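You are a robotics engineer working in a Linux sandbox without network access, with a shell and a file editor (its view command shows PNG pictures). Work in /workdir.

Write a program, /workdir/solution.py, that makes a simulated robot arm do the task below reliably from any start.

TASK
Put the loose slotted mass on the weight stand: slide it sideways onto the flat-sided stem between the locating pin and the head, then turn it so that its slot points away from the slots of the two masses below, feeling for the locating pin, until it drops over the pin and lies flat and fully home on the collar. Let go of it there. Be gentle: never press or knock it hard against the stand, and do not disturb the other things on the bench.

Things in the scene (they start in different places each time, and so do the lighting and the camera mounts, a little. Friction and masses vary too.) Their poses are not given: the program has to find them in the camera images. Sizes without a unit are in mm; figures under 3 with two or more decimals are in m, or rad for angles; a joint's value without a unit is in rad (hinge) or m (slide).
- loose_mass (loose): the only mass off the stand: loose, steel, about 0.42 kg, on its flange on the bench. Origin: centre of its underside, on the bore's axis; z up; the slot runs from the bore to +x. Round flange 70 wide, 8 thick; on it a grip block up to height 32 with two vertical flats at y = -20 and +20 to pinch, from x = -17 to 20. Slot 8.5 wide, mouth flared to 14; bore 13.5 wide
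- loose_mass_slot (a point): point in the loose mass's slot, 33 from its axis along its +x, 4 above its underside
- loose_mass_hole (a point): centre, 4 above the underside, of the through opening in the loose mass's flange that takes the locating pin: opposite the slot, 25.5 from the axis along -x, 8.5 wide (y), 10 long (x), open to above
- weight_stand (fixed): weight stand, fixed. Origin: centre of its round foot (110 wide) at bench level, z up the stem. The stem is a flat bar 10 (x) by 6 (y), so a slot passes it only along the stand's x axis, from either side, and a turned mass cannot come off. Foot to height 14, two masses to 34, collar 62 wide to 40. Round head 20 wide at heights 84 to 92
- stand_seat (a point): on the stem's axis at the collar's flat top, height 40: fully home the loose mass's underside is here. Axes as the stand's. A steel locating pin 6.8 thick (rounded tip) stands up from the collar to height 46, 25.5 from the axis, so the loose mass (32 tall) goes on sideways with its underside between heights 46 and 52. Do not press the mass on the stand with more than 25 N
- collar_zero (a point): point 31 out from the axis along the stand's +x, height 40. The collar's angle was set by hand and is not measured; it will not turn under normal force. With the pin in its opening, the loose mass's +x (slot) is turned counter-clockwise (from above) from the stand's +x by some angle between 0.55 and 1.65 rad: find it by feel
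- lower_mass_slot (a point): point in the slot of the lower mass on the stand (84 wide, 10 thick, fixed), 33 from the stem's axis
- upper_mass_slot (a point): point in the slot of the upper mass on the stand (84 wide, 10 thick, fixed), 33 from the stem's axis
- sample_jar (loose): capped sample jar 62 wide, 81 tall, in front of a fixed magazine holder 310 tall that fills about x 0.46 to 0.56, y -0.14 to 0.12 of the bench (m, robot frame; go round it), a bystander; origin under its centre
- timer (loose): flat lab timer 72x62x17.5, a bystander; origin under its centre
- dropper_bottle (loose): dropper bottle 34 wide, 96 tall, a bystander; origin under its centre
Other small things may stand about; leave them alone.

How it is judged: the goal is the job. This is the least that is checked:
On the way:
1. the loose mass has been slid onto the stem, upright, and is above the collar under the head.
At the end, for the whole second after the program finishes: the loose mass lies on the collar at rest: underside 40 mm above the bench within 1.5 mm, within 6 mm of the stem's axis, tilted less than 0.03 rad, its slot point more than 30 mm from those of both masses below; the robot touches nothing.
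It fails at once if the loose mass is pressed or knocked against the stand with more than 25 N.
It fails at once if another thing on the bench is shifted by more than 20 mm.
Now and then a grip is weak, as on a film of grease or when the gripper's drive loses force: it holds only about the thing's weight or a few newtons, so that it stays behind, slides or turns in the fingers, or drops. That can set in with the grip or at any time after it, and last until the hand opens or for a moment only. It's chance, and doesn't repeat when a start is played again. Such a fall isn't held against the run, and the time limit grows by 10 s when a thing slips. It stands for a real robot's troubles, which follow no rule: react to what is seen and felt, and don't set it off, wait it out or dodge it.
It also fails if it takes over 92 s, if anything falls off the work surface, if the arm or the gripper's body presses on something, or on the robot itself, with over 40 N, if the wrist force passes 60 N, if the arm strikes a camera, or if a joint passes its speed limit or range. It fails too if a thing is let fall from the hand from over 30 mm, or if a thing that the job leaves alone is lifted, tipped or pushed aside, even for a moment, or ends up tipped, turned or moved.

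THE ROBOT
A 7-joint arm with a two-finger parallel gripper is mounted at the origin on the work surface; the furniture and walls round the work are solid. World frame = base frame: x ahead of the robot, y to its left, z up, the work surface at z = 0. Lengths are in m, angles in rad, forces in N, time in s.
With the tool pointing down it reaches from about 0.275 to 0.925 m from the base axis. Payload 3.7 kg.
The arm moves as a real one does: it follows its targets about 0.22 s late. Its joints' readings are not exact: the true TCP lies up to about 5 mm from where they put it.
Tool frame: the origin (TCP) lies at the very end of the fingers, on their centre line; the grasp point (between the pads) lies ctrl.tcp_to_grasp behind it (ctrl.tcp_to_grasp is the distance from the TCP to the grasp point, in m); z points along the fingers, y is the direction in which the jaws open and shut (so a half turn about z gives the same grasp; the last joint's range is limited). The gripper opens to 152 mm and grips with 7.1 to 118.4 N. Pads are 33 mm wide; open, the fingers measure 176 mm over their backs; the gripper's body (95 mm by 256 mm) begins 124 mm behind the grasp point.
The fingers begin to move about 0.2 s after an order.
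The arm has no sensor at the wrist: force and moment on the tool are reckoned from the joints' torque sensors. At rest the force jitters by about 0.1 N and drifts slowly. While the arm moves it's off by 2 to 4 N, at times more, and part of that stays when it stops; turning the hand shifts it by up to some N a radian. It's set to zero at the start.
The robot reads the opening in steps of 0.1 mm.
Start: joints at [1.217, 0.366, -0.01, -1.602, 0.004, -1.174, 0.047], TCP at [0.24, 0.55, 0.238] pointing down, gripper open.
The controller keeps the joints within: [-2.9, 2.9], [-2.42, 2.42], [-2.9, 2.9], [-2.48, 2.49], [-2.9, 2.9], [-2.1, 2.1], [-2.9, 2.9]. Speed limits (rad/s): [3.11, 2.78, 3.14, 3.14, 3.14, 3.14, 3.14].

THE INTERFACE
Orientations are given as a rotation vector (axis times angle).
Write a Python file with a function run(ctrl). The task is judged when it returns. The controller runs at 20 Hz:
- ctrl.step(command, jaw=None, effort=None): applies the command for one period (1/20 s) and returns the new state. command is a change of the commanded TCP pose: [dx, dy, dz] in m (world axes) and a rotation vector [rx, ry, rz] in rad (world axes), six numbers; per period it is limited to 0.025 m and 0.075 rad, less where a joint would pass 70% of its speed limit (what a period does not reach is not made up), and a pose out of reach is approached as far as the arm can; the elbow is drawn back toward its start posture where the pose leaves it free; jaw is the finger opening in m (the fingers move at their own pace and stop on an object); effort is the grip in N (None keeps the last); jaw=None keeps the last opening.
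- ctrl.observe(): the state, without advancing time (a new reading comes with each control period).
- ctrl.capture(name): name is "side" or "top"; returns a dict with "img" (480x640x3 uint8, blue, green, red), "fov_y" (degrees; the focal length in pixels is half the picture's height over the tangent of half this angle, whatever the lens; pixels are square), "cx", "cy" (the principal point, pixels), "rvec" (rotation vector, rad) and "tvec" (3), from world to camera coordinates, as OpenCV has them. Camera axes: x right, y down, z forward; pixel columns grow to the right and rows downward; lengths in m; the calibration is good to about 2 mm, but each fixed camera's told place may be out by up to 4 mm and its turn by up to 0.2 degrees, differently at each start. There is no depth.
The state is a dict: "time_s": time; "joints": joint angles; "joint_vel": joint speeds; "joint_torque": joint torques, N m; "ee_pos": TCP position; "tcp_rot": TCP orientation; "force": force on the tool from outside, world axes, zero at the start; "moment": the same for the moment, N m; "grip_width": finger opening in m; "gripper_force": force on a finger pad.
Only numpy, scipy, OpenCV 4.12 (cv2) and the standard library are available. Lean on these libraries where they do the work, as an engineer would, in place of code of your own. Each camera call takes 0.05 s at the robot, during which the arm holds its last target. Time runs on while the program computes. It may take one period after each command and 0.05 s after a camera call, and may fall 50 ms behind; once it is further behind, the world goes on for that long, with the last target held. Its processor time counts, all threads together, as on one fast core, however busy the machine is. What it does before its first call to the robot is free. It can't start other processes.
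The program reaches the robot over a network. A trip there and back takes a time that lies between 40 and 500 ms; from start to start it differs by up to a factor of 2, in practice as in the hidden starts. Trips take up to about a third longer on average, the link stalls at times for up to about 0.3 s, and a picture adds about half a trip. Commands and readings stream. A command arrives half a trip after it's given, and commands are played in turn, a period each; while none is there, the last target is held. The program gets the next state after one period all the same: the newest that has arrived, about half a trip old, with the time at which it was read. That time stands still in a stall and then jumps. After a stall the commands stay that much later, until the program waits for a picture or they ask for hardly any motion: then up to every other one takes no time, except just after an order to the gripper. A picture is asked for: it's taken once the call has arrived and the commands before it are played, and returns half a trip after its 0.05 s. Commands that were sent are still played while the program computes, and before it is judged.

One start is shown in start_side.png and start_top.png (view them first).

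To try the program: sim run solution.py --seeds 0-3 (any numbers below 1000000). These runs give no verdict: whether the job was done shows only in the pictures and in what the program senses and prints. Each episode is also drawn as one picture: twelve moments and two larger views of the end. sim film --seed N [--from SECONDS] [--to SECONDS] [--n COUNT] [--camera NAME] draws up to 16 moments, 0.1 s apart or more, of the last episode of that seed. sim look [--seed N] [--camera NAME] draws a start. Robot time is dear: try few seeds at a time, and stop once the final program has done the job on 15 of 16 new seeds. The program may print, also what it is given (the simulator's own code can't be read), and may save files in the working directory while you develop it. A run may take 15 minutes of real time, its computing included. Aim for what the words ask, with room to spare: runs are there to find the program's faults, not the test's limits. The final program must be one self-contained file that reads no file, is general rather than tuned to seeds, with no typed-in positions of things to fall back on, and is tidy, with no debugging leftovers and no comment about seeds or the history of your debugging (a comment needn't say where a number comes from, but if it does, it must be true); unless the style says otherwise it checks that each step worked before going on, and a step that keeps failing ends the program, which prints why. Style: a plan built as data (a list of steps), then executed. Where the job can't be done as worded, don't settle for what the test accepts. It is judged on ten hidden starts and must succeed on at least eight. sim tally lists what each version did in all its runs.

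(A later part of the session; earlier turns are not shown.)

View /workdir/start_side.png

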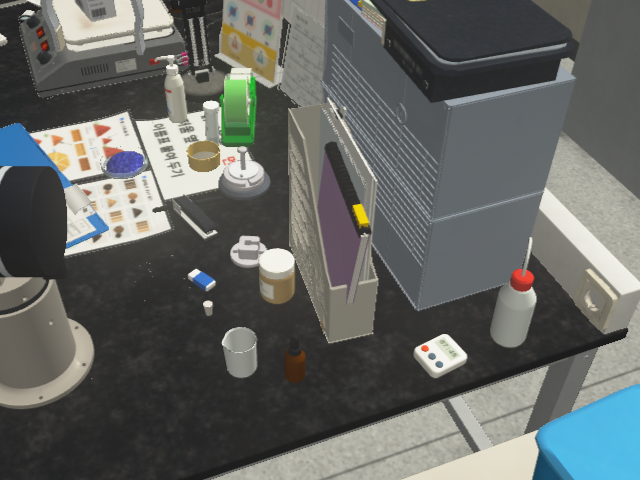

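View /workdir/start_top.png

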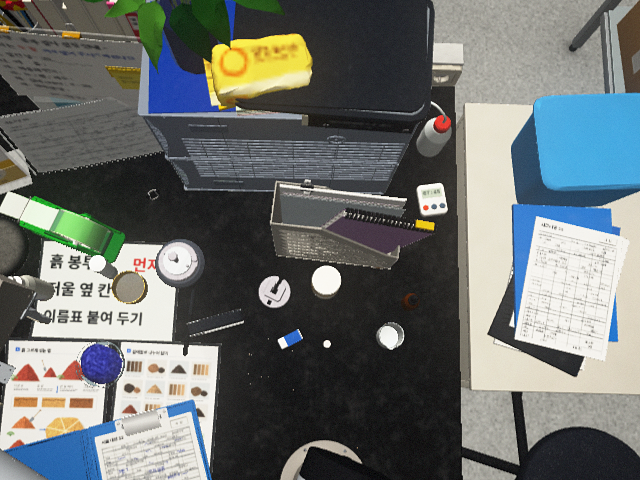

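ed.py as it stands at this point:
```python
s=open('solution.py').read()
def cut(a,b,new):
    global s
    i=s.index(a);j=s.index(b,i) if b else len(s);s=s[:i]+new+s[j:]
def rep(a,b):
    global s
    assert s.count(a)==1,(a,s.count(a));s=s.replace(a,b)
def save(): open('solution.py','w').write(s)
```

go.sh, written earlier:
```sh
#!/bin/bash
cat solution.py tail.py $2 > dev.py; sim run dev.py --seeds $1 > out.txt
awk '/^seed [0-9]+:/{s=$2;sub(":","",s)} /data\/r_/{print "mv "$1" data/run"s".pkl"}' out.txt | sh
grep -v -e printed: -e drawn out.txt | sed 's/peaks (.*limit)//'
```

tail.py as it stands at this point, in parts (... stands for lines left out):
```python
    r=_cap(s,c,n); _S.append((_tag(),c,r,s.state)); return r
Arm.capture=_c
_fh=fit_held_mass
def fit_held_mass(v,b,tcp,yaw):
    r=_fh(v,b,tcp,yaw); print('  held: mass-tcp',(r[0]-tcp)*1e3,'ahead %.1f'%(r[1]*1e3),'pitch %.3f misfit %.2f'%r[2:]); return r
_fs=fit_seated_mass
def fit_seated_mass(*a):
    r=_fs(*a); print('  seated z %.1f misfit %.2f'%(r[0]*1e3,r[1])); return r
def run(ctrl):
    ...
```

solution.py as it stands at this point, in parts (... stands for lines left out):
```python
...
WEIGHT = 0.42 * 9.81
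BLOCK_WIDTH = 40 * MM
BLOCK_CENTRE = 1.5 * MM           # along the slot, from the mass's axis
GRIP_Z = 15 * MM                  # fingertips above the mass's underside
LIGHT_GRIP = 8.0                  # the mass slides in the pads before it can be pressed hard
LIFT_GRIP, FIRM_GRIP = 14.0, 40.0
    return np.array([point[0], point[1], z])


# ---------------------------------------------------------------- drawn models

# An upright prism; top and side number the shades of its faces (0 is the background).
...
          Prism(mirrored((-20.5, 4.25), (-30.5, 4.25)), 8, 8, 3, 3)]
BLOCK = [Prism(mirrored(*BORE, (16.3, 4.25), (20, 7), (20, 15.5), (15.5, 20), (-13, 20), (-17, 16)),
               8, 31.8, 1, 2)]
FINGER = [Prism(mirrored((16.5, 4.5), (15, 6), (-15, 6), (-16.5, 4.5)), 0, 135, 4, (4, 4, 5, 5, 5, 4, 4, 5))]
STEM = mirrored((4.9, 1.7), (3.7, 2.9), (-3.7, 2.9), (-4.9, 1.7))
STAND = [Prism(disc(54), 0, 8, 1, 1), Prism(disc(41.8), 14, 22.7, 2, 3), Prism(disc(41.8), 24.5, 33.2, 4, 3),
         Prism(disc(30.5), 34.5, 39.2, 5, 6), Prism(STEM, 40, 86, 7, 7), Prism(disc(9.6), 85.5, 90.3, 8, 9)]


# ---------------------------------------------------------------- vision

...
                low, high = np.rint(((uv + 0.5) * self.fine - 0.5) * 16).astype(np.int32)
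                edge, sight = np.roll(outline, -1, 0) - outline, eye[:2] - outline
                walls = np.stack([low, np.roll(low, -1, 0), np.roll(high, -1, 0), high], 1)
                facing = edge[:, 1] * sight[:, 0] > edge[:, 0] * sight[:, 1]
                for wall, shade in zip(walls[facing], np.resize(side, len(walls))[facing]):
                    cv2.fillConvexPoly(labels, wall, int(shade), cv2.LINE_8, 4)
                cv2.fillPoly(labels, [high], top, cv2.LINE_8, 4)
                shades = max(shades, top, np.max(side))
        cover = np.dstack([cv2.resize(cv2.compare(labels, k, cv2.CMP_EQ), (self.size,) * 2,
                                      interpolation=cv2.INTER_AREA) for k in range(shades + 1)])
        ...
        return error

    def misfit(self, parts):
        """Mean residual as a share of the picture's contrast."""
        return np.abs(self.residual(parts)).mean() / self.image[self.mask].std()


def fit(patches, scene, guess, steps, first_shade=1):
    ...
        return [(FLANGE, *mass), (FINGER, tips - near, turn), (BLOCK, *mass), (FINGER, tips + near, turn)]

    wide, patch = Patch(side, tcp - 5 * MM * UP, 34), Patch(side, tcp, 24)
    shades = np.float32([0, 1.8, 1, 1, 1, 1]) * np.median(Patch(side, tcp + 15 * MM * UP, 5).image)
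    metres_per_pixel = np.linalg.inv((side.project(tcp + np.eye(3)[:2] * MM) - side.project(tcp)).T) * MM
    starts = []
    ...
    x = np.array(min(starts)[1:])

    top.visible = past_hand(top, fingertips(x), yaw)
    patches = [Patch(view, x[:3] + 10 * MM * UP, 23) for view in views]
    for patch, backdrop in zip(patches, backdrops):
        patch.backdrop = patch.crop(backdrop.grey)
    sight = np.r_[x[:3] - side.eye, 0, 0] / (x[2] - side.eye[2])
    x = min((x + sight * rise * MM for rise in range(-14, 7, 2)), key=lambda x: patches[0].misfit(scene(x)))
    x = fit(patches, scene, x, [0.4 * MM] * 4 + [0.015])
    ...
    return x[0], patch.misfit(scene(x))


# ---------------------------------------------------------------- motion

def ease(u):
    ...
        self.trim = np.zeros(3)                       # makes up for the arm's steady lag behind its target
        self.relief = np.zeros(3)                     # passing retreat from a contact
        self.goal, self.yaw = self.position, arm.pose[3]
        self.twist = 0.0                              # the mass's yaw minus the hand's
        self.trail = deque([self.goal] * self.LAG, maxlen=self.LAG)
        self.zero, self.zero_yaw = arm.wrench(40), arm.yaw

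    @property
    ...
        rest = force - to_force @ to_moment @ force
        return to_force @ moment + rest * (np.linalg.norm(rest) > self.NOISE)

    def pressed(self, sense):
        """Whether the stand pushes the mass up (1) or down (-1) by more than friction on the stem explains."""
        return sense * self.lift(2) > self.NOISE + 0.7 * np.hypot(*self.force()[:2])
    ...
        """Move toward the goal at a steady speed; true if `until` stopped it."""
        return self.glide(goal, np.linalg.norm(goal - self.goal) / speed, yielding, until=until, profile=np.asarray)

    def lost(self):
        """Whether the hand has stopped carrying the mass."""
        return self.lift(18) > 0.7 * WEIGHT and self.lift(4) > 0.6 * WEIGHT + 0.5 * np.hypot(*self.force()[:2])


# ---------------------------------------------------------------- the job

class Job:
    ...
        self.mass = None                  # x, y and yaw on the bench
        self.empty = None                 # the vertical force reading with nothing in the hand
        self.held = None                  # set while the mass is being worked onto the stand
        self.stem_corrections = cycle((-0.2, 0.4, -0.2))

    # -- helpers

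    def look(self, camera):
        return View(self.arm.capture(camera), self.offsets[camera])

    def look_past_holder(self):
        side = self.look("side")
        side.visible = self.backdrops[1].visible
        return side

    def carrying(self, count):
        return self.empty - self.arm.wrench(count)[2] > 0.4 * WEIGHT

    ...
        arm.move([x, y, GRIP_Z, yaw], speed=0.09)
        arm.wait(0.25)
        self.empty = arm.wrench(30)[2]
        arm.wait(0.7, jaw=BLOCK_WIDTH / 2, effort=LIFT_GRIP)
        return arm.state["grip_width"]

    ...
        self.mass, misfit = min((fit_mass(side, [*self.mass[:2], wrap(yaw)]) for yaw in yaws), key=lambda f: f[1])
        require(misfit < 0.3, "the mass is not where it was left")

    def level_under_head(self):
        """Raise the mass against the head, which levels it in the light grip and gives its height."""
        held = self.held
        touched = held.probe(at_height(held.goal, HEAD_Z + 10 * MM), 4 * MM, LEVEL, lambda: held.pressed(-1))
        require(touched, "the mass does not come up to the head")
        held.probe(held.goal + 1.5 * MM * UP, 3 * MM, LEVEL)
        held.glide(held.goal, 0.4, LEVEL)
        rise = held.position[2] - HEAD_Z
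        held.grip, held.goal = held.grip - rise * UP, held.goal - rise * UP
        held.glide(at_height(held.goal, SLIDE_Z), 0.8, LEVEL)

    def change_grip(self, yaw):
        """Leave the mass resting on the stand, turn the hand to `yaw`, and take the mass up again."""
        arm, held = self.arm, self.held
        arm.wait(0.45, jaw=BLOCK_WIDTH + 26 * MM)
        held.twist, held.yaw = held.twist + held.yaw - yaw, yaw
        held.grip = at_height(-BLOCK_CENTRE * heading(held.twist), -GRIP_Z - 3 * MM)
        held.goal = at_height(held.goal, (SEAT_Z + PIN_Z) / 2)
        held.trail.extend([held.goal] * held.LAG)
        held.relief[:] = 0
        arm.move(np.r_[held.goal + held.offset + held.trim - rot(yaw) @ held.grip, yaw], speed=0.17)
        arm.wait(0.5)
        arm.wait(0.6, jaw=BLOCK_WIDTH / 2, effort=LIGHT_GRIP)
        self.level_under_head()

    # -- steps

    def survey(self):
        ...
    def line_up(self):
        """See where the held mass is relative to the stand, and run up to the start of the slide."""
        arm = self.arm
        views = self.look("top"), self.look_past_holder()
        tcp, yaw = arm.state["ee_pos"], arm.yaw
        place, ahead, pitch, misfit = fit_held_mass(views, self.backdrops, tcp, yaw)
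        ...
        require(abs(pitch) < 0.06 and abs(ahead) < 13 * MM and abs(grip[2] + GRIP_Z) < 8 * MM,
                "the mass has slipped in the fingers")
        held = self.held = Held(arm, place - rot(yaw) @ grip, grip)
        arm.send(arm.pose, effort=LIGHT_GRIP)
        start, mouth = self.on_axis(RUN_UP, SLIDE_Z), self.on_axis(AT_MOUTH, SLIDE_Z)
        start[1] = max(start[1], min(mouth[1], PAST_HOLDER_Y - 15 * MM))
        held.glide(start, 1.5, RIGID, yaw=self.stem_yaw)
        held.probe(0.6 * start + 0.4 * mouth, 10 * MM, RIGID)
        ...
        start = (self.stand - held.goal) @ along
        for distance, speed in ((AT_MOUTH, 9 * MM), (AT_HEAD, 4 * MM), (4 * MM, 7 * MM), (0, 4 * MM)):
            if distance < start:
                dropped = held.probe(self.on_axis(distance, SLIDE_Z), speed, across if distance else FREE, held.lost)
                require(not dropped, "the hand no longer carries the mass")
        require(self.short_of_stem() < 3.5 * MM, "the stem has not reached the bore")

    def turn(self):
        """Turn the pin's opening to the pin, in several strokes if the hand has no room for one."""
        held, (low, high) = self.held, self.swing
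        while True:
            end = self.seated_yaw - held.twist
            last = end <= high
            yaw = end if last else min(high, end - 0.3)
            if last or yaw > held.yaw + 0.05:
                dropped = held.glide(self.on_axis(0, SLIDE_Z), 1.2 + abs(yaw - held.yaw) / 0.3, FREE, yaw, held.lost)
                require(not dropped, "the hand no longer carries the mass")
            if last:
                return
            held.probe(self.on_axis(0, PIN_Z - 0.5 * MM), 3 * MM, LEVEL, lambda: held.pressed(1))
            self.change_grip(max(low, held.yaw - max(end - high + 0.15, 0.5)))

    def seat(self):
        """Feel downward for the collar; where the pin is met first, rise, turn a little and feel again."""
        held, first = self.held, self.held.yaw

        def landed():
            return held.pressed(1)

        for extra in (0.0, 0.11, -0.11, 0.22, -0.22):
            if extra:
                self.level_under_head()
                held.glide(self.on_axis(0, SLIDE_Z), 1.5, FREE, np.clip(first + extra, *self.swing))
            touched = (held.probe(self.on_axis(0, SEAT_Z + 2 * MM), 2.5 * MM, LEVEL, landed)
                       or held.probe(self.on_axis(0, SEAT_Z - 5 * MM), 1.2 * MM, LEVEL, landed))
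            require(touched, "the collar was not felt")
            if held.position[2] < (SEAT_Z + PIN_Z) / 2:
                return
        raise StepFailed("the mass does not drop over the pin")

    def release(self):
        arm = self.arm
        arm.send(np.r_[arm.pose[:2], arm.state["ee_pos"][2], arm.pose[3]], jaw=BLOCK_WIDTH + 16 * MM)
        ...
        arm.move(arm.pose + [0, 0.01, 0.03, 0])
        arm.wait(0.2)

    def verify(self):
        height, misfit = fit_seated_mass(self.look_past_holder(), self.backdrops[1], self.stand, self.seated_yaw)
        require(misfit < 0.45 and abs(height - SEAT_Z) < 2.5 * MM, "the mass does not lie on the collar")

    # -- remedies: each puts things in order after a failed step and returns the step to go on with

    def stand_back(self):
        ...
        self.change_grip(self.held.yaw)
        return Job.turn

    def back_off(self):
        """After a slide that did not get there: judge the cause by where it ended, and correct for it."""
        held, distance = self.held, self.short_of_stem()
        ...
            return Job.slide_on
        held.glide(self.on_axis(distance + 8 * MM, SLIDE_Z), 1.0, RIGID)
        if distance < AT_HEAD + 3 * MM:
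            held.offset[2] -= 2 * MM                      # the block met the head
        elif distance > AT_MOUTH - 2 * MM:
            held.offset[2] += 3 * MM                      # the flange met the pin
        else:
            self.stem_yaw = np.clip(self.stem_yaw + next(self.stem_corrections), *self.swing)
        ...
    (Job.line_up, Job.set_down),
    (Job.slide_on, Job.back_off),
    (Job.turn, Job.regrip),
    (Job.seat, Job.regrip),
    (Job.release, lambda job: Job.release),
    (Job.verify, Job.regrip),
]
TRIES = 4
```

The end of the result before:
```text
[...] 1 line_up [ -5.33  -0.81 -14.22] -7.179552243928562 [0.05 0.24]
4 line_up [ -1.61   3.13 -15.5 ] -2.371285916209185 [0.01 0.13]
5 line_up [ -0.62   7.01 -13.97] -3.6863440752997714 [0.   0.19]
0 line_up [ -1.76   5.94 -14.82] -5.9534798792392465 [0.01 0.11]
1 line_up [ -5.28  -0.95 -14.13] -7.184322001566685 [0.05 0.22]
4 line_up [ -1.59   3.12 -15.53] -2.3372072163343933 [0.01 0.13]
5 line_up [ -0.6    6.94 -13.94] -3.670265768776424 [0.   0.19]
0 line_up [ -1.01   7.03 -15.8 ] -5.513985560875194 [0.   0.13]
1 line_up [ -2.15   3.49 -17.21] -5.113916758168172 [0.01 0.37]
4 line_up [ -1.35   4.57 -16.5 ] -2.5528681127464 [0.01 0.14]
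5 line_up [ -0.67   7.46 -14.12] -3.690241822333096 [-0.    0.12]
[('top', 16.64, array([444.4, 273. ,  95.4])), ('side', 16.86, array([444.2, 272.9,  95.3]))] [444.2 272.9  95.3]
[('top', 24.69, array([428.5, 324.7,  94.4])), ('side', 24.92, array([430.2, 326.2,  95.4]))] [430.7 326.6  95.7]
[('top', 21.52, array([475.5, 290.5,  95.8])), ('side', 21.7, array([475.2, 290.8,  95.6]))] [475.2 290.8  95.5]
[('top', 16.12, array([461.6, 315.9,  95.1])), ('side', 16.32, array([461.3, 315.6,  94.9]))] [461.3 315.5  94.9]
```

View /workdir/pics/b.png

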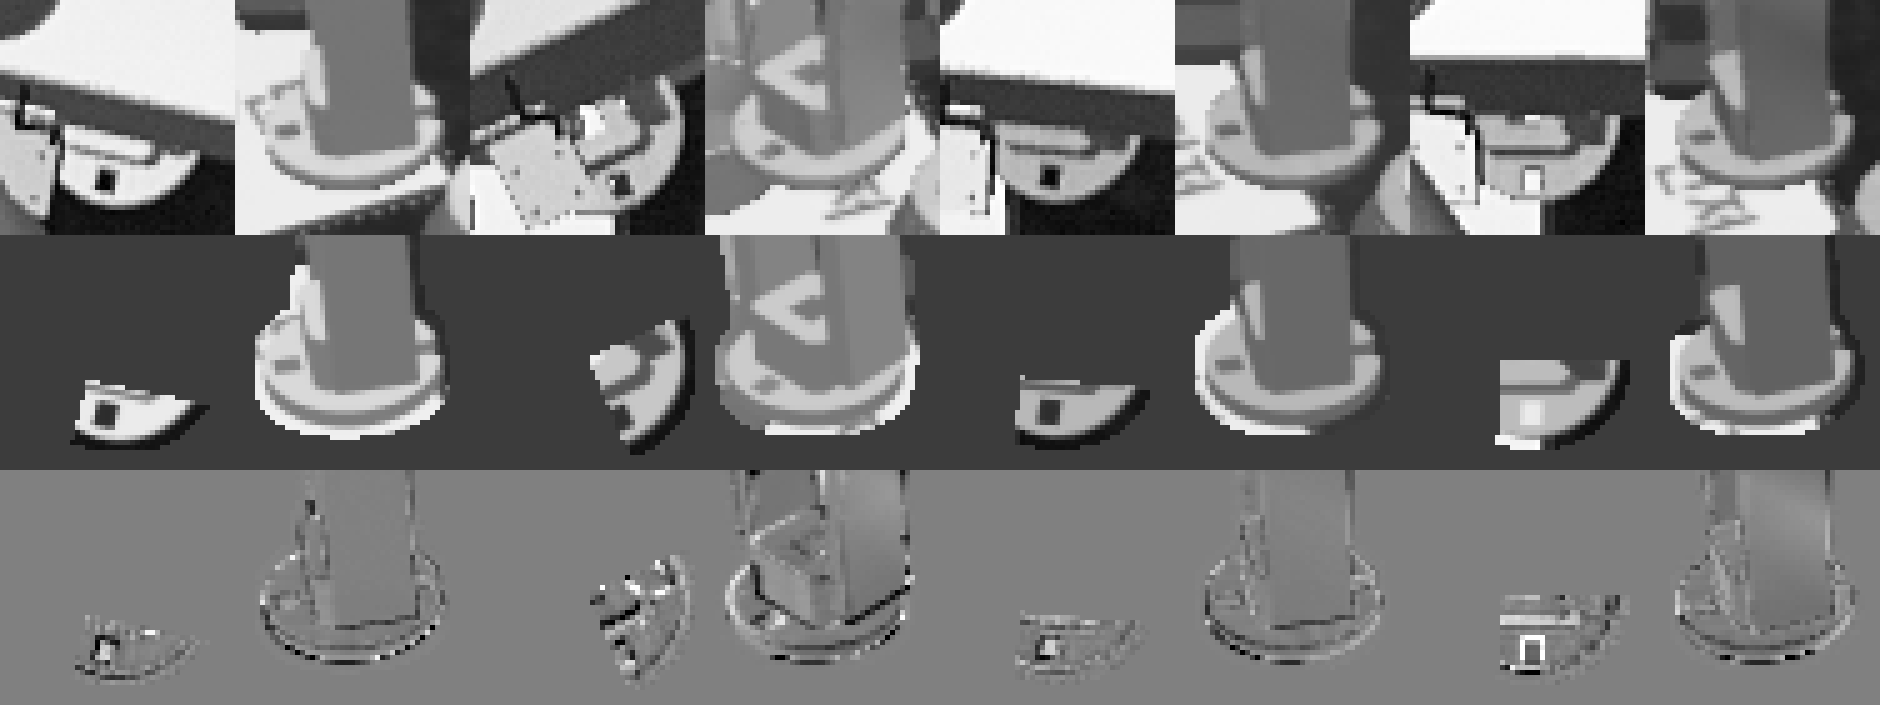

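```bash
cd /workdir; python3 - <<'E'
from ed import *
import ed
rep('''                facing = edge[:, 1] * sight[:, 0] > edge[:, 0] * sight[:, 1]
                for wall, shade in zip(walls[facing], np.resize(side, len(walls))[facing]):
                    cv2.fillConvexPoly(labels, wall, int(shade), cv2.LINE_8, 4)
''','''                for wall in walls[edge[:, 1] * sight[:, 0] > edge[:, 0] * sight[:, 1]]:
                    cv2.fillConvexPoly(labels, wall, side, cv2.LINE_8, 4)
''')
rep("max(shades, top, np.max(side))","max(shades, top, side)")
rep("0, 135, 4, (4, 4, 5, 5, 5, 4, 4, 5))]","0, 135, 4, 4)]")
rep("np.float32([0, 1.8, 1, 1, 1, 1])","np.float32([0, 1.8, 1, 1, 1])")
rep('''def fit_held_mass(''','''def patches_at(views, backdrops, centre):
    """Patches in which whatever is not drawn is expected to look as it does in the backdrops."""
    patches = [Patch(view, centre, 23) for view in views]
    for patch, backdrop in zip(patches, backdrops):
        patch.backdrop = patch.crop(backdrop.grey)
    return patches


def fit_held_mass(''')
cut("    patches = [Patch(view, x[:3] + 10","    sight = np.r_","    patches = patches_at(views, backdrops, x[:3] + 10 * MM * UP)\n")
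cut('def fit_seated_mass','# ------------------------------------------------'+'---------------- motion','''def fit_mass_on_stem(views, backdrops, stand, guess, tips, hand_yaw, opening):
    """Position and yaw of the level mass on the stem, and the side view's misfit."""
    top, side = views
    turn = rot(hand_yaw)
    near = turn[:, 1] * (opening / 2 + 6 * MM) * np.sign((side.eye - tips) @ turn[:, 1])
    head = [Prism(STEM, guess[2] / MM + 32, 86, 2, 2), STAND[-1]._replace(top=5, side=2)], stand, np.eye(3)

    def scene(x):
        mass = x[:3], rot(x[3])
        return [(FLANGE, *mass), (FINGER, tips - near, turn), (BLOCK, *mass), head, (FINGER, tips + near, turn)]

    def cost(x):
        return sum(np.abs(patch.residual(scene(x))).sum() for patch in patches)

    top.visible = past_hand(top, tips, hand_yaw)
    patches = patches_at(views, backdrops, guess + 10 * MM * UP)
    for patch in patches:
        patch.focus(scene(np.r_[guess, 0]))
    start = min((np.r_[guess, yaw] for yaw in hand_yaw + np.arange(-0.9, 2.5, 0.12)), key=cost)
    x = fit(patches, scene, start, [0.4 * MM] * 3 + [0.02])
    return x[:3], x[3], patches[1].misfit(scene(x))


''')
rep('''        """Mean residual as a share of the picture's contrast."""
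''','''        """Mean residual as a share of the picture's contrast."""
        require(self.mask.sum() > 20, "the camera's view is blocked")
''')
rep("        self.twist = 0.0                              # the mass's yaw minus the hand's\n",'''        self.twist = 0.0                              # the mass's yaw minus the hand's
        self.width = arm.state["grip_width"]
''')
cut('    def pressed(','    def probe','''    def pressed(self, sense, least=NOISE):
        """Whether the stand pushes the mass up (1) or down (-1) by more than friction on the stem explains."""
        return sense * self.lift(2) > least + 0.6 * np.hypot(*self.force()[:2])

    def step(self, goal, yaw, yielding):
        """One period toward the goal, giving way in the directions onto which `yielding` projects."""
        self.goal, self.yaw = goal, yaw
        self.trail.append(goal)
        error = self.trail[0] - self.position
        sideways = at_height(self.force(), 0)
        contacts = [(UP * sense, abs(self.lift(2)) - self.NOISE) for sense in (1, -1) if self.pressed(sense)]
        if np.linalg.norm(sideways) > self.TOUCH:
            contacts.append((sideways, np.linalg.norm(sideways) - self.TOUCH))
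        idle = self.relief.copy()
        for push, excess in contacts:
            push = yielding @ push
            if np.linalg.norm(push) > 0.3:
                normal = push / np.linalg.norm(push)
                shift = normal * np.clip(0.7 * MM - error @ normal, 0, 2 * MM) * 3 * DT
                self.offset[:2] += shift[:2]
                self.grip[2] -= shift[2]
                idle -= normal * max(idle @ normal, 0)
                self.relief += normal * 0.9 * MM * min(excess, 7) * DT
        self.relief = np.clip(self.relief - 2.5 * idle * DT, -7 * MM, 7 * MM)
        if not contacts:
            self.trim += 0.5 * np.clip(error, -0.8 * MM, 0.8 * MM) * DT
        self.arm.send(np.r_[goal + self.offset + self.trim + self.relief - rot(yaw) @ self.grip, yaw])
        while not self.arm.fresh:
            self.arm.send(self.arm.pose)

    def glide(self, goal, seconds, yielding, yaw=None, until=None, profile=ease):
        """Move the mass to the goal, pausing while the stem resists; true if `until` stopped it."""
        start, start_yaw = self.goal, self.yaw
        turn = 0.0 if yaw is None else yaw - start_yaw
        elapsed, pace, stalled = 0.0, 1.0, 0.0
        while elapsed < seconds:
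            elapsed = min(elapsed + pace * DT, seconds)
            u = profile(elapsed / seconds)
            self.step(start + u * (goal - start), start_yaw + u * turn, yielding)
            if until and until():
                return True
            sideways = self.force()[:2]
            resisted = sideways @ (goal - start)[:2] < -1.0 * MM
            pace = np.clip(((8 if resisted else 18) - np.hypot(*sideways)) / 5, 0, 1) if yielding.any() else 1.0
            stalled = stalled + DT if pace < 0.4 else 0.0
            require(stalled < 3.0, "the mass is jammed")
        return False

''')
cut('    def lost(self)','# ------------------------------------------------'+'---------------- the job','''    def slipped(self):
        """Whether the mass has turned between the pads, or its weight has left the hand."""
        bare_weight = 0.6 * WEIGHT + 0.6 * np.hypot(*self.force()[:2]) < self.lift(4) < 1.6 * WEIGHT
        return abs(self.arm.state["grip_width"] - self.width) > 2.5 * MM or bare_weight and self.lift(16) > 0.7 * WEIGHT


''')
ed.s=ed.s.replace('held.lost','held.slipped').replace('require(not dropped, "the hand no longer carries the mass")','require(not slipped, "the mass has slipped")').replace('dropped = held.','slipped = held.').replace('jaw=BLOCK_WIDTH / 2','jaw=SHUT')
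rep("GRIP_Z = 15","SHUT = 33 * MM                    # just under the block's least width, so the jaws cannot close over its top\nGRIP_Z = 15")
cut('    def look_past_holder','    def carrying','''    def look_at_stand(self):
        """Top and side views, the first corrected for what a holding hand crept between the two."""
        arm = self.arm
        for _ in range(2):
            top, before = self.look("top"), arm.state["ee_pos"]
            side = self.look("side")
            crept = (arm.state["ee_pos"] - before) * (arm.state["gripper_force"] > 1)
            if np.linalg.norm(crept) < 1.2 * MM:
                break
        top.eye += crept
        side.visible = self.backdrops[1].visible
        return top, side

    def look_at_stem(self, guess):
        arm, views = self.arm, self.look_at_stand()
        place, yaw, misfit = fit_mass_on_stem(views, self.backdrops, self.stand, guess,
                                              arm.state["ee_pos"] - self.held.offset, arm.yaw, arm.state["grip_width"])
        require(misfit < 0.4, "the mass is not to be seen on the stem")
        return place, yaw

''')
rep('views = self.look("top"), self.look_past_holder()','views = self.look_at_stand()')
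cut('    def level_under_head','    def change_grip','''    def level_under_head(self):
        """Raise the mass against the head, which levels it in the light grip, and see how it now sits."""
        arm, held = self.arm, self.held

        def there():
            require(held.position[2] < SLIDE_Z or not held.slipped(), "the mass has slipped")
            return held.position[2] > PIN_Z + 2 * MM and held.pressed(-1)

        ceiling = at_height(held.goal, HEAD_Z + 6 * MM)
        touched = held.probe(ceiling, 6 * MM, LEVEL, there) or held.glide(ceiling, 1.2, LEVEL, until=there)
        require(touched, "the mass does not come up to the head")
        held.glide(at_height(held.goal, held.position[2] + 2.5 * MM), 0.1, LEVEL)
        held.glide(held.goal, 0.5, LEVEL)
        rise = held.position[2] - HEAD_Z
        held.grip, held.goal = held.grip - rise * UP, held.goal - rise * UP
        held.glide(at_height(held.goal, SLIDE_Z), 0.4, LEVEL)
        place, yaw = self.look_at_stem(held.position)
        shift = at_height(place - held.position, 0)
        held.grip, held.goal = held.grip + shift @ rot(arm.yaw), held.goal + shift
        held.twist, held.width = yaw - arm.yaw, arm.state["grip_width"]

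''')
rep('''effort=LIGHT_GRIP)
        self.level_under_head()''','''effort=LIGHT_GRIP)
        held.width = arm.state["grip_width"]
        require(held.width > SHUT + 2 * MM, "the block is not between the pads")
        self.level_under_head()''')
cut('    def turn(self)','    def release','''    def turn(self):
        """Turn the pin's opening to the pin, in several strokes if the hand has no room for one."""
        held = self.held
        for _ in range(5):
            end = self.seated_yaw - held.twist
            beyond = end - np.clip(end, *self.swing)
            sense = np.sign(beyond)
            yaw = end - sense * max(abs(beyond), 0.3)     # never pause with the opening half over the pin
            if not beyond or sense * (yaw - held.yaw) > 0.05:
                seconds = 1.0 + abs(yaw - held.yaw) / 0.3
                require(not held.glide(self.on_axis(0, SLIDE_Z), seconds, FREE, yaw, held.slipped),
                        "the mass has slipped")
            if not beyond:
                return
            held.probe(self.on_axis(0, PIN_Z - 0.5 * MM), 3 * MM, LEVEL, lambda: held.pressed(1))
            self.change_grip(np.clip(held.yaw - sense * max(abs(beyond) + 0.2, 0.55), *self.swing))
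        raise StepFailed("the mass does not turn with the hand")

    def seat(self):
        """Feel downward: the height at which the mass lands tells the collar from the pin."""
        held = self.held

        def past_pin():
            return held.position[2] < (SEAT_Z + PIN_Z) / 2

        def landed():
            return held.pressed(1, held.NOISE if past_pin() else 5.5) or held.slipped()

        touched = (held.probe(self.on_axis(0, SEAT_Z + 2 * MM), 2.5 * MM, LEVEL, landed)
                   or held.probe(self.on_axis(0, SEAT_Z - 5 * MM), 1.2 * MM, LEVEL, landed))
        require(touched, "the collar was not felt")
        require(past_pin(), "the mass does not drop over the pin")

''')
cut('    def verify','    # -- remedies','''    def verify(self):
        place, yaw = self.look_at_stem(self.on_axis(0, SEAT_Z + 1 * MM))
        require(place[2] < SEAT_Z + 2 * MM and abs(yaw - self.seated_yaw) < 0.3, "the mass is not home on the collar")

''')
rep('''    def back_off(self):''','''    def feel_further(self):
        """The opening has missed the pin: take the mass up and, unless it slipped, try beside the last place."""
        released = self.arm.state["gripper_force"] < 1
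        if not released and self.held.slipped():
            return self.regrip()
        self.seated_yaw += next(self.pin_corrections)
        if released:
            return self.regrip()
        self.held.glide(self.on_axis(0, SLIDE_Z), 0.8, LEVEL)
        return Job.turn

    def back_off(self):''')
rep("        self.stem_corrections = cycle((-0.2, 0.4, -0.2))\n","        self.stem_corrections = cycle((-0.2, 0.4, -0.2))\n        self.pin_corrections = cycle((0.1, -0.2, 0.3, -0.4, 0.2))\n")
rep("(Job.seat, Job.regrip)","(Job.seat, Job.feel_further)");rep("(Job.verify, Job.regrip)","(Job.verify, Job.feel_further)")
rep("held.offset[2] -= 2 * MM ","held.grip[2] += 2 * MM   ");rep("held.offset[2] += 3 * MM ","held.grip[2] -= 3 * MM   ")
rep("TRIES = 4","TRIES = 5")
save()
t=open('tail.py').read()
i=t.index('_fs=');j=t.index('def run')
t=t[:i]+'''_fs=fit_mass_on_stem
def fit_mass_on_stem(*a):
    r=_fs(*a); j=_J[-1]; print('  on stem',(r[0]-a[2])*1e3,'guess',(a[3]-a[2])*1e3,'yaw %.2f reckoned %.2f misfit %.2f width %.1f hand %.2f'%(r[1],a[5]+j.held.twist,r[2],a[6]*1e3,a[5])); return r
'''+t[j:]
open('tail.py','w').write(t)
E
./go.sh 5-12
```

```text
seed 5: stopped at 112.01 s: out of time (112.01 s, 4.72 s of it while the program computed)
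  : {'wrist_N': 20.83, 'joint_speed': 0.38}
      held: mass-tcp [  0.96   6.11 -23.81] ahead -1.8 pitch 0.005 misfit 0.16
    line_up failed at 16.4 s: the mass has slipped in the fingers
      held: mass-tcp [ -2.22   6.5  -16.09] ahead -5.1 pitch 0.003 misfit 0.19
    slide_on failed at 45.9 s: the mass has slipped
      on stem [-16.32  -0.26  54.31] guess [-16.09   0.02  51.33] yaw -0.05 reckoned -0.03 misfit 0.24 width 39.9 hand -0.03
    slide_on failed at 54.6 s: the mass has slipped
      on stem [-1.13 11.55 40.79] guess [-0.38  1.18 52.59] yaw 1.06 reckoned -0.05 misfit 0.25 width 39.9 hand -0.03
    seat failed at 68.7 s: the mass does not drop over the pin
    turn failed at 69.8 s: the mass has slipped
    turn failed at 74.6 s: the mass has slipped
      on stem [ 1.54  0.91 52.97] guess [ 1.14 -0.13 52.43] yaw -0.13 reckoned 0.96 misfit 0.16 width 39.9 hand -0.13
      on stem [ 0.79  1.53 51.12] guess [ 0.03  0.74 52.32] yaw 0.43 reckoned 0.38 misfit 0.15 width 47.9 hand -0.48
    seat failed at 98.0 s: the mass does not drop over the pin
    seat failed at 102.3 s: the mass has slipped
      on stem [ 1.15  2.1  52.42] guess [-0.08  0.6  52.02] yaw 1.00 reckoned 1.05 misfit 0.15 width 48.0 hand 0.14
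    data/r_371170.pkl stand [538.44 316.18] yaw -0.03 seat 1.05 swing [-0.91  0.39] wall 0.628 pivot [ -77.85 -149.34  291.78]
    reach 6.2; grasp 11.2; carry 15.9; set_down 24.7; grasp 30.3; carry 35.0; line_up 38.7; slide_on 45.9 Fxy 4.8 Fz -1.1..5.3 end [-19.02   0.89  49.27] doff [0.02 0.63 0.  ]
    change_grip 51.6 Fxy 6.7 Fz -5.6..8.9 end [-16.09   0.02  51.33] doff [1.32 1.28 0.  ]
    slide_on 54.6 Fxy 2.1 Fz -0.8..0.9 end [-4.47  0.39 49.22] doff [0. 0. 0.]
    change_grip 60.2 Fxy 8.6 Fz -6.5..7.1 end [-0.38  1.18 52.59] doff [ 1.19 -0.58  0.  ]
    slide_on 66.2 Fxy 13.0 Fz -1.4..2.2 end [-0.64  3.95 49.63] doff [-0.12  8.71  0.  ]
    turn 67.6 Fxy 13.6 Fz -1.6..0.3 end [ 3.4  -0.05 50.19] doff [-0.18  0.76  0.  ]
    seat 68.7 Fxy 12.3 Fz -1.7..7.7 end [ 4.92  1.98 48.54] doff [0.5  1.35 0.  ]
    feel_further 69.5 Fxy 8.2 Fz 7.5..8.5 end [ 4.04  3.57 48.23] doff [ 0.26 -0.28  0.  ]
    turn 69.8 Fxy 8.8 Fz 7.6..8.4 end [ 4.21  3.54 48.11] doff [0. 0. 0.]
    change_grip 79.9 Fxy 18.3 Fz -6.2..21.0 end [ 1.14 -0.13 52.43] doff [-0.83 -9.7   0.  ]
    turn 84.7 Fxy 7.9 Fz -4.1..2.3 end [-1.18 -1.39 47.15] doff [0. 0. 0.]
    change_grip 91.8 Fxy 4.1 Fz -6.1..6.0 end [ 0.03  0.74 52.32] doff [-0.31 -0.29  0.  ]
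    turn 95.8 Fxy 1.4 Fz -1.8..0.3 end [ 0.11  0.01 49.66] doff [-0.01 -0.    0.  ]
    seat 98.0 Fxy 5.2 Fz -2.4..1.2 end [ 0.42  0.24 45.15] doff [0. 0. 0.]
    change_grip 108.0 Fxy 6.4 Fz -5.8..6.0 end [-0.08  0.6  52.02] doff [0.69 0.53 0.  ]
    turn 110.4 Fxy 4.9 Fz -3.6..0.7 end [ 0.29  0.12 49.4 ] doff [0. 0. 0.]
    seat 111.9 Fxy 2.8 Fz -0.7..0.2 end [-0.1  -2.53 46.88] doff [0. 0. 0.]
seed 6: ran (50.55 s, 2.83 s of it while the program computed)
  : {'wrist_N': 22.38, 'joint_speed': 0.38}
      held: mass-tcp [ -1.14   8.02 -15.31] ahead -6.0 pitch 0.000 misfit 0.12
      on stem [ 0.28 -0.5  40.03] guess [ 0.  0. 41.] yaw 0.53 reckoned 0.54 misfit 0.09 width 56.0 hand 0.54
    The mass is seated on the collar.
    data/r_891193.pkl stand [511.8  280.55] yaw -0.13 seat 0.54 swing [-0.8  0.7] wall 0.630 pivot [-102.55  125.56  143.62]
    reach 6.0; square_up 12.8; grasp 19.3; carry 23.5; line_up 27.1; slide_on 37.0 Fxy 3.4 Fz -0.1..0.7 end [-0.83  0.04 49.51] doff [0.03 0.25 0.  ]
    turn 40.3 Fxy 4.3 Fz -0.2..1.9 end [ 0.22 -0.08 49.62] doff [-0.03  0.03  0.  ]
    seat 45.1 Fxy 5.5 Fz -0.1..4.1 end [ 0.09 -0.08 40.66] doff [-0.02  0.11  0.  ]
    release 48.2 Fxy 2.3 Fz 1.7..9.1 end [  0.68   8.14 145.14] doff [0. 0. 0.]
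seed 7: ran (34.53 s, 2.8 s of it while the program computed)
  : {'wrist_N': 21.22, 'joint_speed': 0.43}
      held: mass-tcp [ -3.12   6.27 -18.3 ] ahead -3.3 pitch -0.033 misfit 0.17
    slide_on failed at 25.7 s: the mass has slipped
    find_mass failed at 30.6 s: no mass lies flat on the bench
    find_mass failed at 31.2 s: no mass lies flat on the bench
    find_mass failed at 31.8 s: no mass lies flat on the bench
    find_mass failed at 32.4 s: no mass lies flat on the bench
    find_mass failed at 33.0 s: no mass lies flat on the bench
    Giving up: find_mass keeps failing.
    data/r_093961.pkl stand [516.52 323.3 ] yaw -0.19 seat 0.70 swing [-1.05  0.6 ] wall 0.626 pivot [ 44.31 -37.37 112.96]
    reach 6.6; grasp 12.4; carry 17.4; line_up 21.1; slide_on 25.7 Fxy 11.4 Fz -0.0..9.4 end [-40.01   7.31  48.88] doff [0.85 4.36 0.  ]
    back_off 30.1;
seed 8: ran (41.61 s, 2.37 s of it while the program computed)
  : {'wrist_N': 22.46, 'joint_speed': 0.2}
      held: mass-tcp [ -0.61   1.05 -14.72] ahead -4.1 pitch 0.000 misfit 0.15
      on stem [-0.11 -0.27 40.11] guess [ 0.  0. 41.] yaw 1.05 reckoned 1.06 misfit 0.10 width 56.0 hand 1.06
    The mass is seated on the collar.
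    data/r_605703.pkl stand [486.41 326.94] yaw 0.30 seat 1.06 swing [-2.1  2.1] wall 0.628 pivot [-68.32 -34.68  -1.97]
    reach 5.8; grasp 11.0; carry 14.2; line_up 17.8; slide_on 27.8 Fxy 1.0 Fz -0.2..0.0 end [-0.64 -0.21 49.51] doff [0. 0. 0.]
    turn 31.3 Fxy 6.0 Fz -0.2..3.1 end [ 0.34  0.06 49.6 ] doff [0. 0. 0.]
    seat 36.4 Fxy 2.7 Fz -0.0..3.1 end [ 0.05  0.06 40.03] doff [0. 0. 0.]
    release 39.4 Fxy 1.8 Fz 0.2..8.9 end [  1.33   7.63 145.13] doff [0. 0. 0.]
seed 9: ran (56.91 s, 2.98 s of it while the program computed)
  : {'wrist_N': 20.25, 'joint_speed': 0.21}
    grasp failed at 10.4 s: the mass stayed behind
      held: mass-tcp [ -1.05   4.08 -15.82] ahead -5.0 pitch 0.014 misfit 0.15
      on stem [ 1.4   0.13 52.14] guess [-0.37 -0.37 51.97] yaw 0.35 reckoned 0.31 misfit 0.10 width 48.6 hand -0.40
      on stem [ 0.65  0.5  39.91] guess [ 0.  0. 41.] yaw 0.82 reckoned 0.83 misfit 0.12 width 64.6 hand 0.08
    The mass is seated on the collar.
    data/r_246382.pkl stand [545.63 274.38] yaw 0.26 seat 0.83 swing [-0.52  0.31] wall 0.628 pivot [-68.16 -62.86 -22.31]
    reach 5.2; grasp 10.4; set_down 11.5; grasp 17.6; carry 20.3; line_up 24.0; slide_on 33.8 Fxy 0.2 Fz -0.0..0.0 end [-0.68 -0.19 49.51] doff [0. 0. 0.]
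    turn 36.4 Fxy 0.3 Fz -0.0..0.1 end [ 0.97 -0.15 47.55] doff [0. 0. 0.]
    change_grip 42.9 Fxy 5.2 Fz -5.6..6.2 end [-0.37 -0.37 51.97] doff [1.3  1.39 0.  ]
    turn 46.4 Fxy 8.6 Fz -2.7..0.5 end [ 0.24  0.15 49.78] doff [0. 0. 0.]
    seat 51.9 Fxy 1.9 Fz -0.6..4.0 end [ 0.93  0.51 39.87] doff [0. 0. 0.]
    release 54.8 Fxy 1.4 Fz 0.3..6.9 end [ -0.18   9.29 137.46] doff [0. 0. 0.]
seed 10: stopped at 45.86 s: the force at the wrist passed 60 N (45.86 s, 3.42 s of it while the program computed)
  : {'wrist_N': 67.16, 'joint_speed': 0.38}
      held: mass-tcp [  2.67   7.93 -13.69] ahead -0.5 pitch 0.001 misfit 0.14
    slide_on failed at 18.9 s: the mass has slipped
    square_up failed at 36.1 s: the mass is not where it was left
    data/r_054966.pkl stand [554.96 270.76] yaw -0.08 seat 1.03 swing [-0.39  0.25] wall 0.628 pivot [-104.    115.94  -83.94]
    reach 5.3; grasp 10.7; carry 13.2; line_up 16.6; slide_on 18.9 Fxy 7.5 Fz -0.2..8.5 end [-42.12   3.46  49.22] doff [0.03 0.38 0.  ]
    back_off 23.5; reach 27.1; square_up 35.8; stand_back 40.3; reach 43.9; square_up 45.8;
seed 11: ran (45.78 s, 2.29 s of it while the program computed)
  : {'wrist_N': 20.26, 'joint_speed': 0.4}
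      held: mass-tcp [ -2.61   8.42 -14.33] ahead -3.1 pitch -0.003 misfit 0.16
      on stem [ 0.36 -0.76 39.84] guess [ 0.  0. 41.] yaw 1.01 reckoned 1.01 misfit 0.11 width 56.1 hand 1.01
    The mass is seated on the collar.
    data/r_210946.pkl stand [462.01 292.48] yaw -0.31 seat 1.01 swing [-2.1  2.1] wall 0.624 pivot [ 49.7  -10.75   6.64]
    reach 6.3; grasp 11.4; carry 16.3; line_up 19.8; slide_on 29.8 Fxy 1.8 Fz -0.1..0.1 end [-0.55  0.22 49.5 ] doff [0.18 0.57 0.  ]
    turn 35.1 Fxy 8.8 Fz -1.1..0.4 end [ 0.5  -1.09 49.73] doff [0. 0. 0.]
    seat 40.6 Fxy 6.0 Fz -0.9..3.3 end [ 0.06 -0.   39.67] doff [0. 0. 0.]
    release 43.6 Fxy 2.1 Fz 0.1..10.1 end [  0.97   7.95 145.85] doff [0. 0. 0.]
seed 12: ran (56.68 s, 2.67 s of it while the program computed)
  : {'wrist_N': 20.16, 'joint_speed': 0.38}
    grasp failed at 10.8 s: the mass stayed behind
    grasp failed at 17.6 s: the mass stayed behind
      held: mass-tcp [ -4.06   8.79 -16.29] ahead -5.6 pitch 0.001 misfit 0.18
      on stem [ 0.1  -0.15 39.95] guess [ 0.  0. 41.] yaw 0.50 reckoned 0.50 misfit 0.10 width 56.1 hand 0.50
    The mass is seated on the collar.
    data/r_790589.pkl stand [476.39 328.33] yaw -0.14 seat 0.50 swing [-2.1  2.1] wall 0.626 pivot [  73.41 -157.08 -198.1 ]
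    reach 5.8; grasp 10.8; set_down 11.9; grasp 17.6; set_down 18.7; grasp 24.2; carry 29.0; line_up 32.5; slide_on 42.6 Fxy 3.4 Fz -0.8..0.1 end [-0.79  0.04 49.52] doff [0.17 1.19 0.  ]
    turn 45.8 Fxy 3.6 Fz -0.1..1.0 end [ 0.22 -0.05 49.63] doff [0. 0. 0.]
    seat 51.6 Fxy 4.8 Fz -1.7..3.8 end [ 0.04  0.02 39.47] doff [0. 0. 0.]
    release 54.6 Fxy 1.6 Fz 0.3..6.5 end [  0.86   8.23 144.09] doff [0. 0. 0.]
8 run
```

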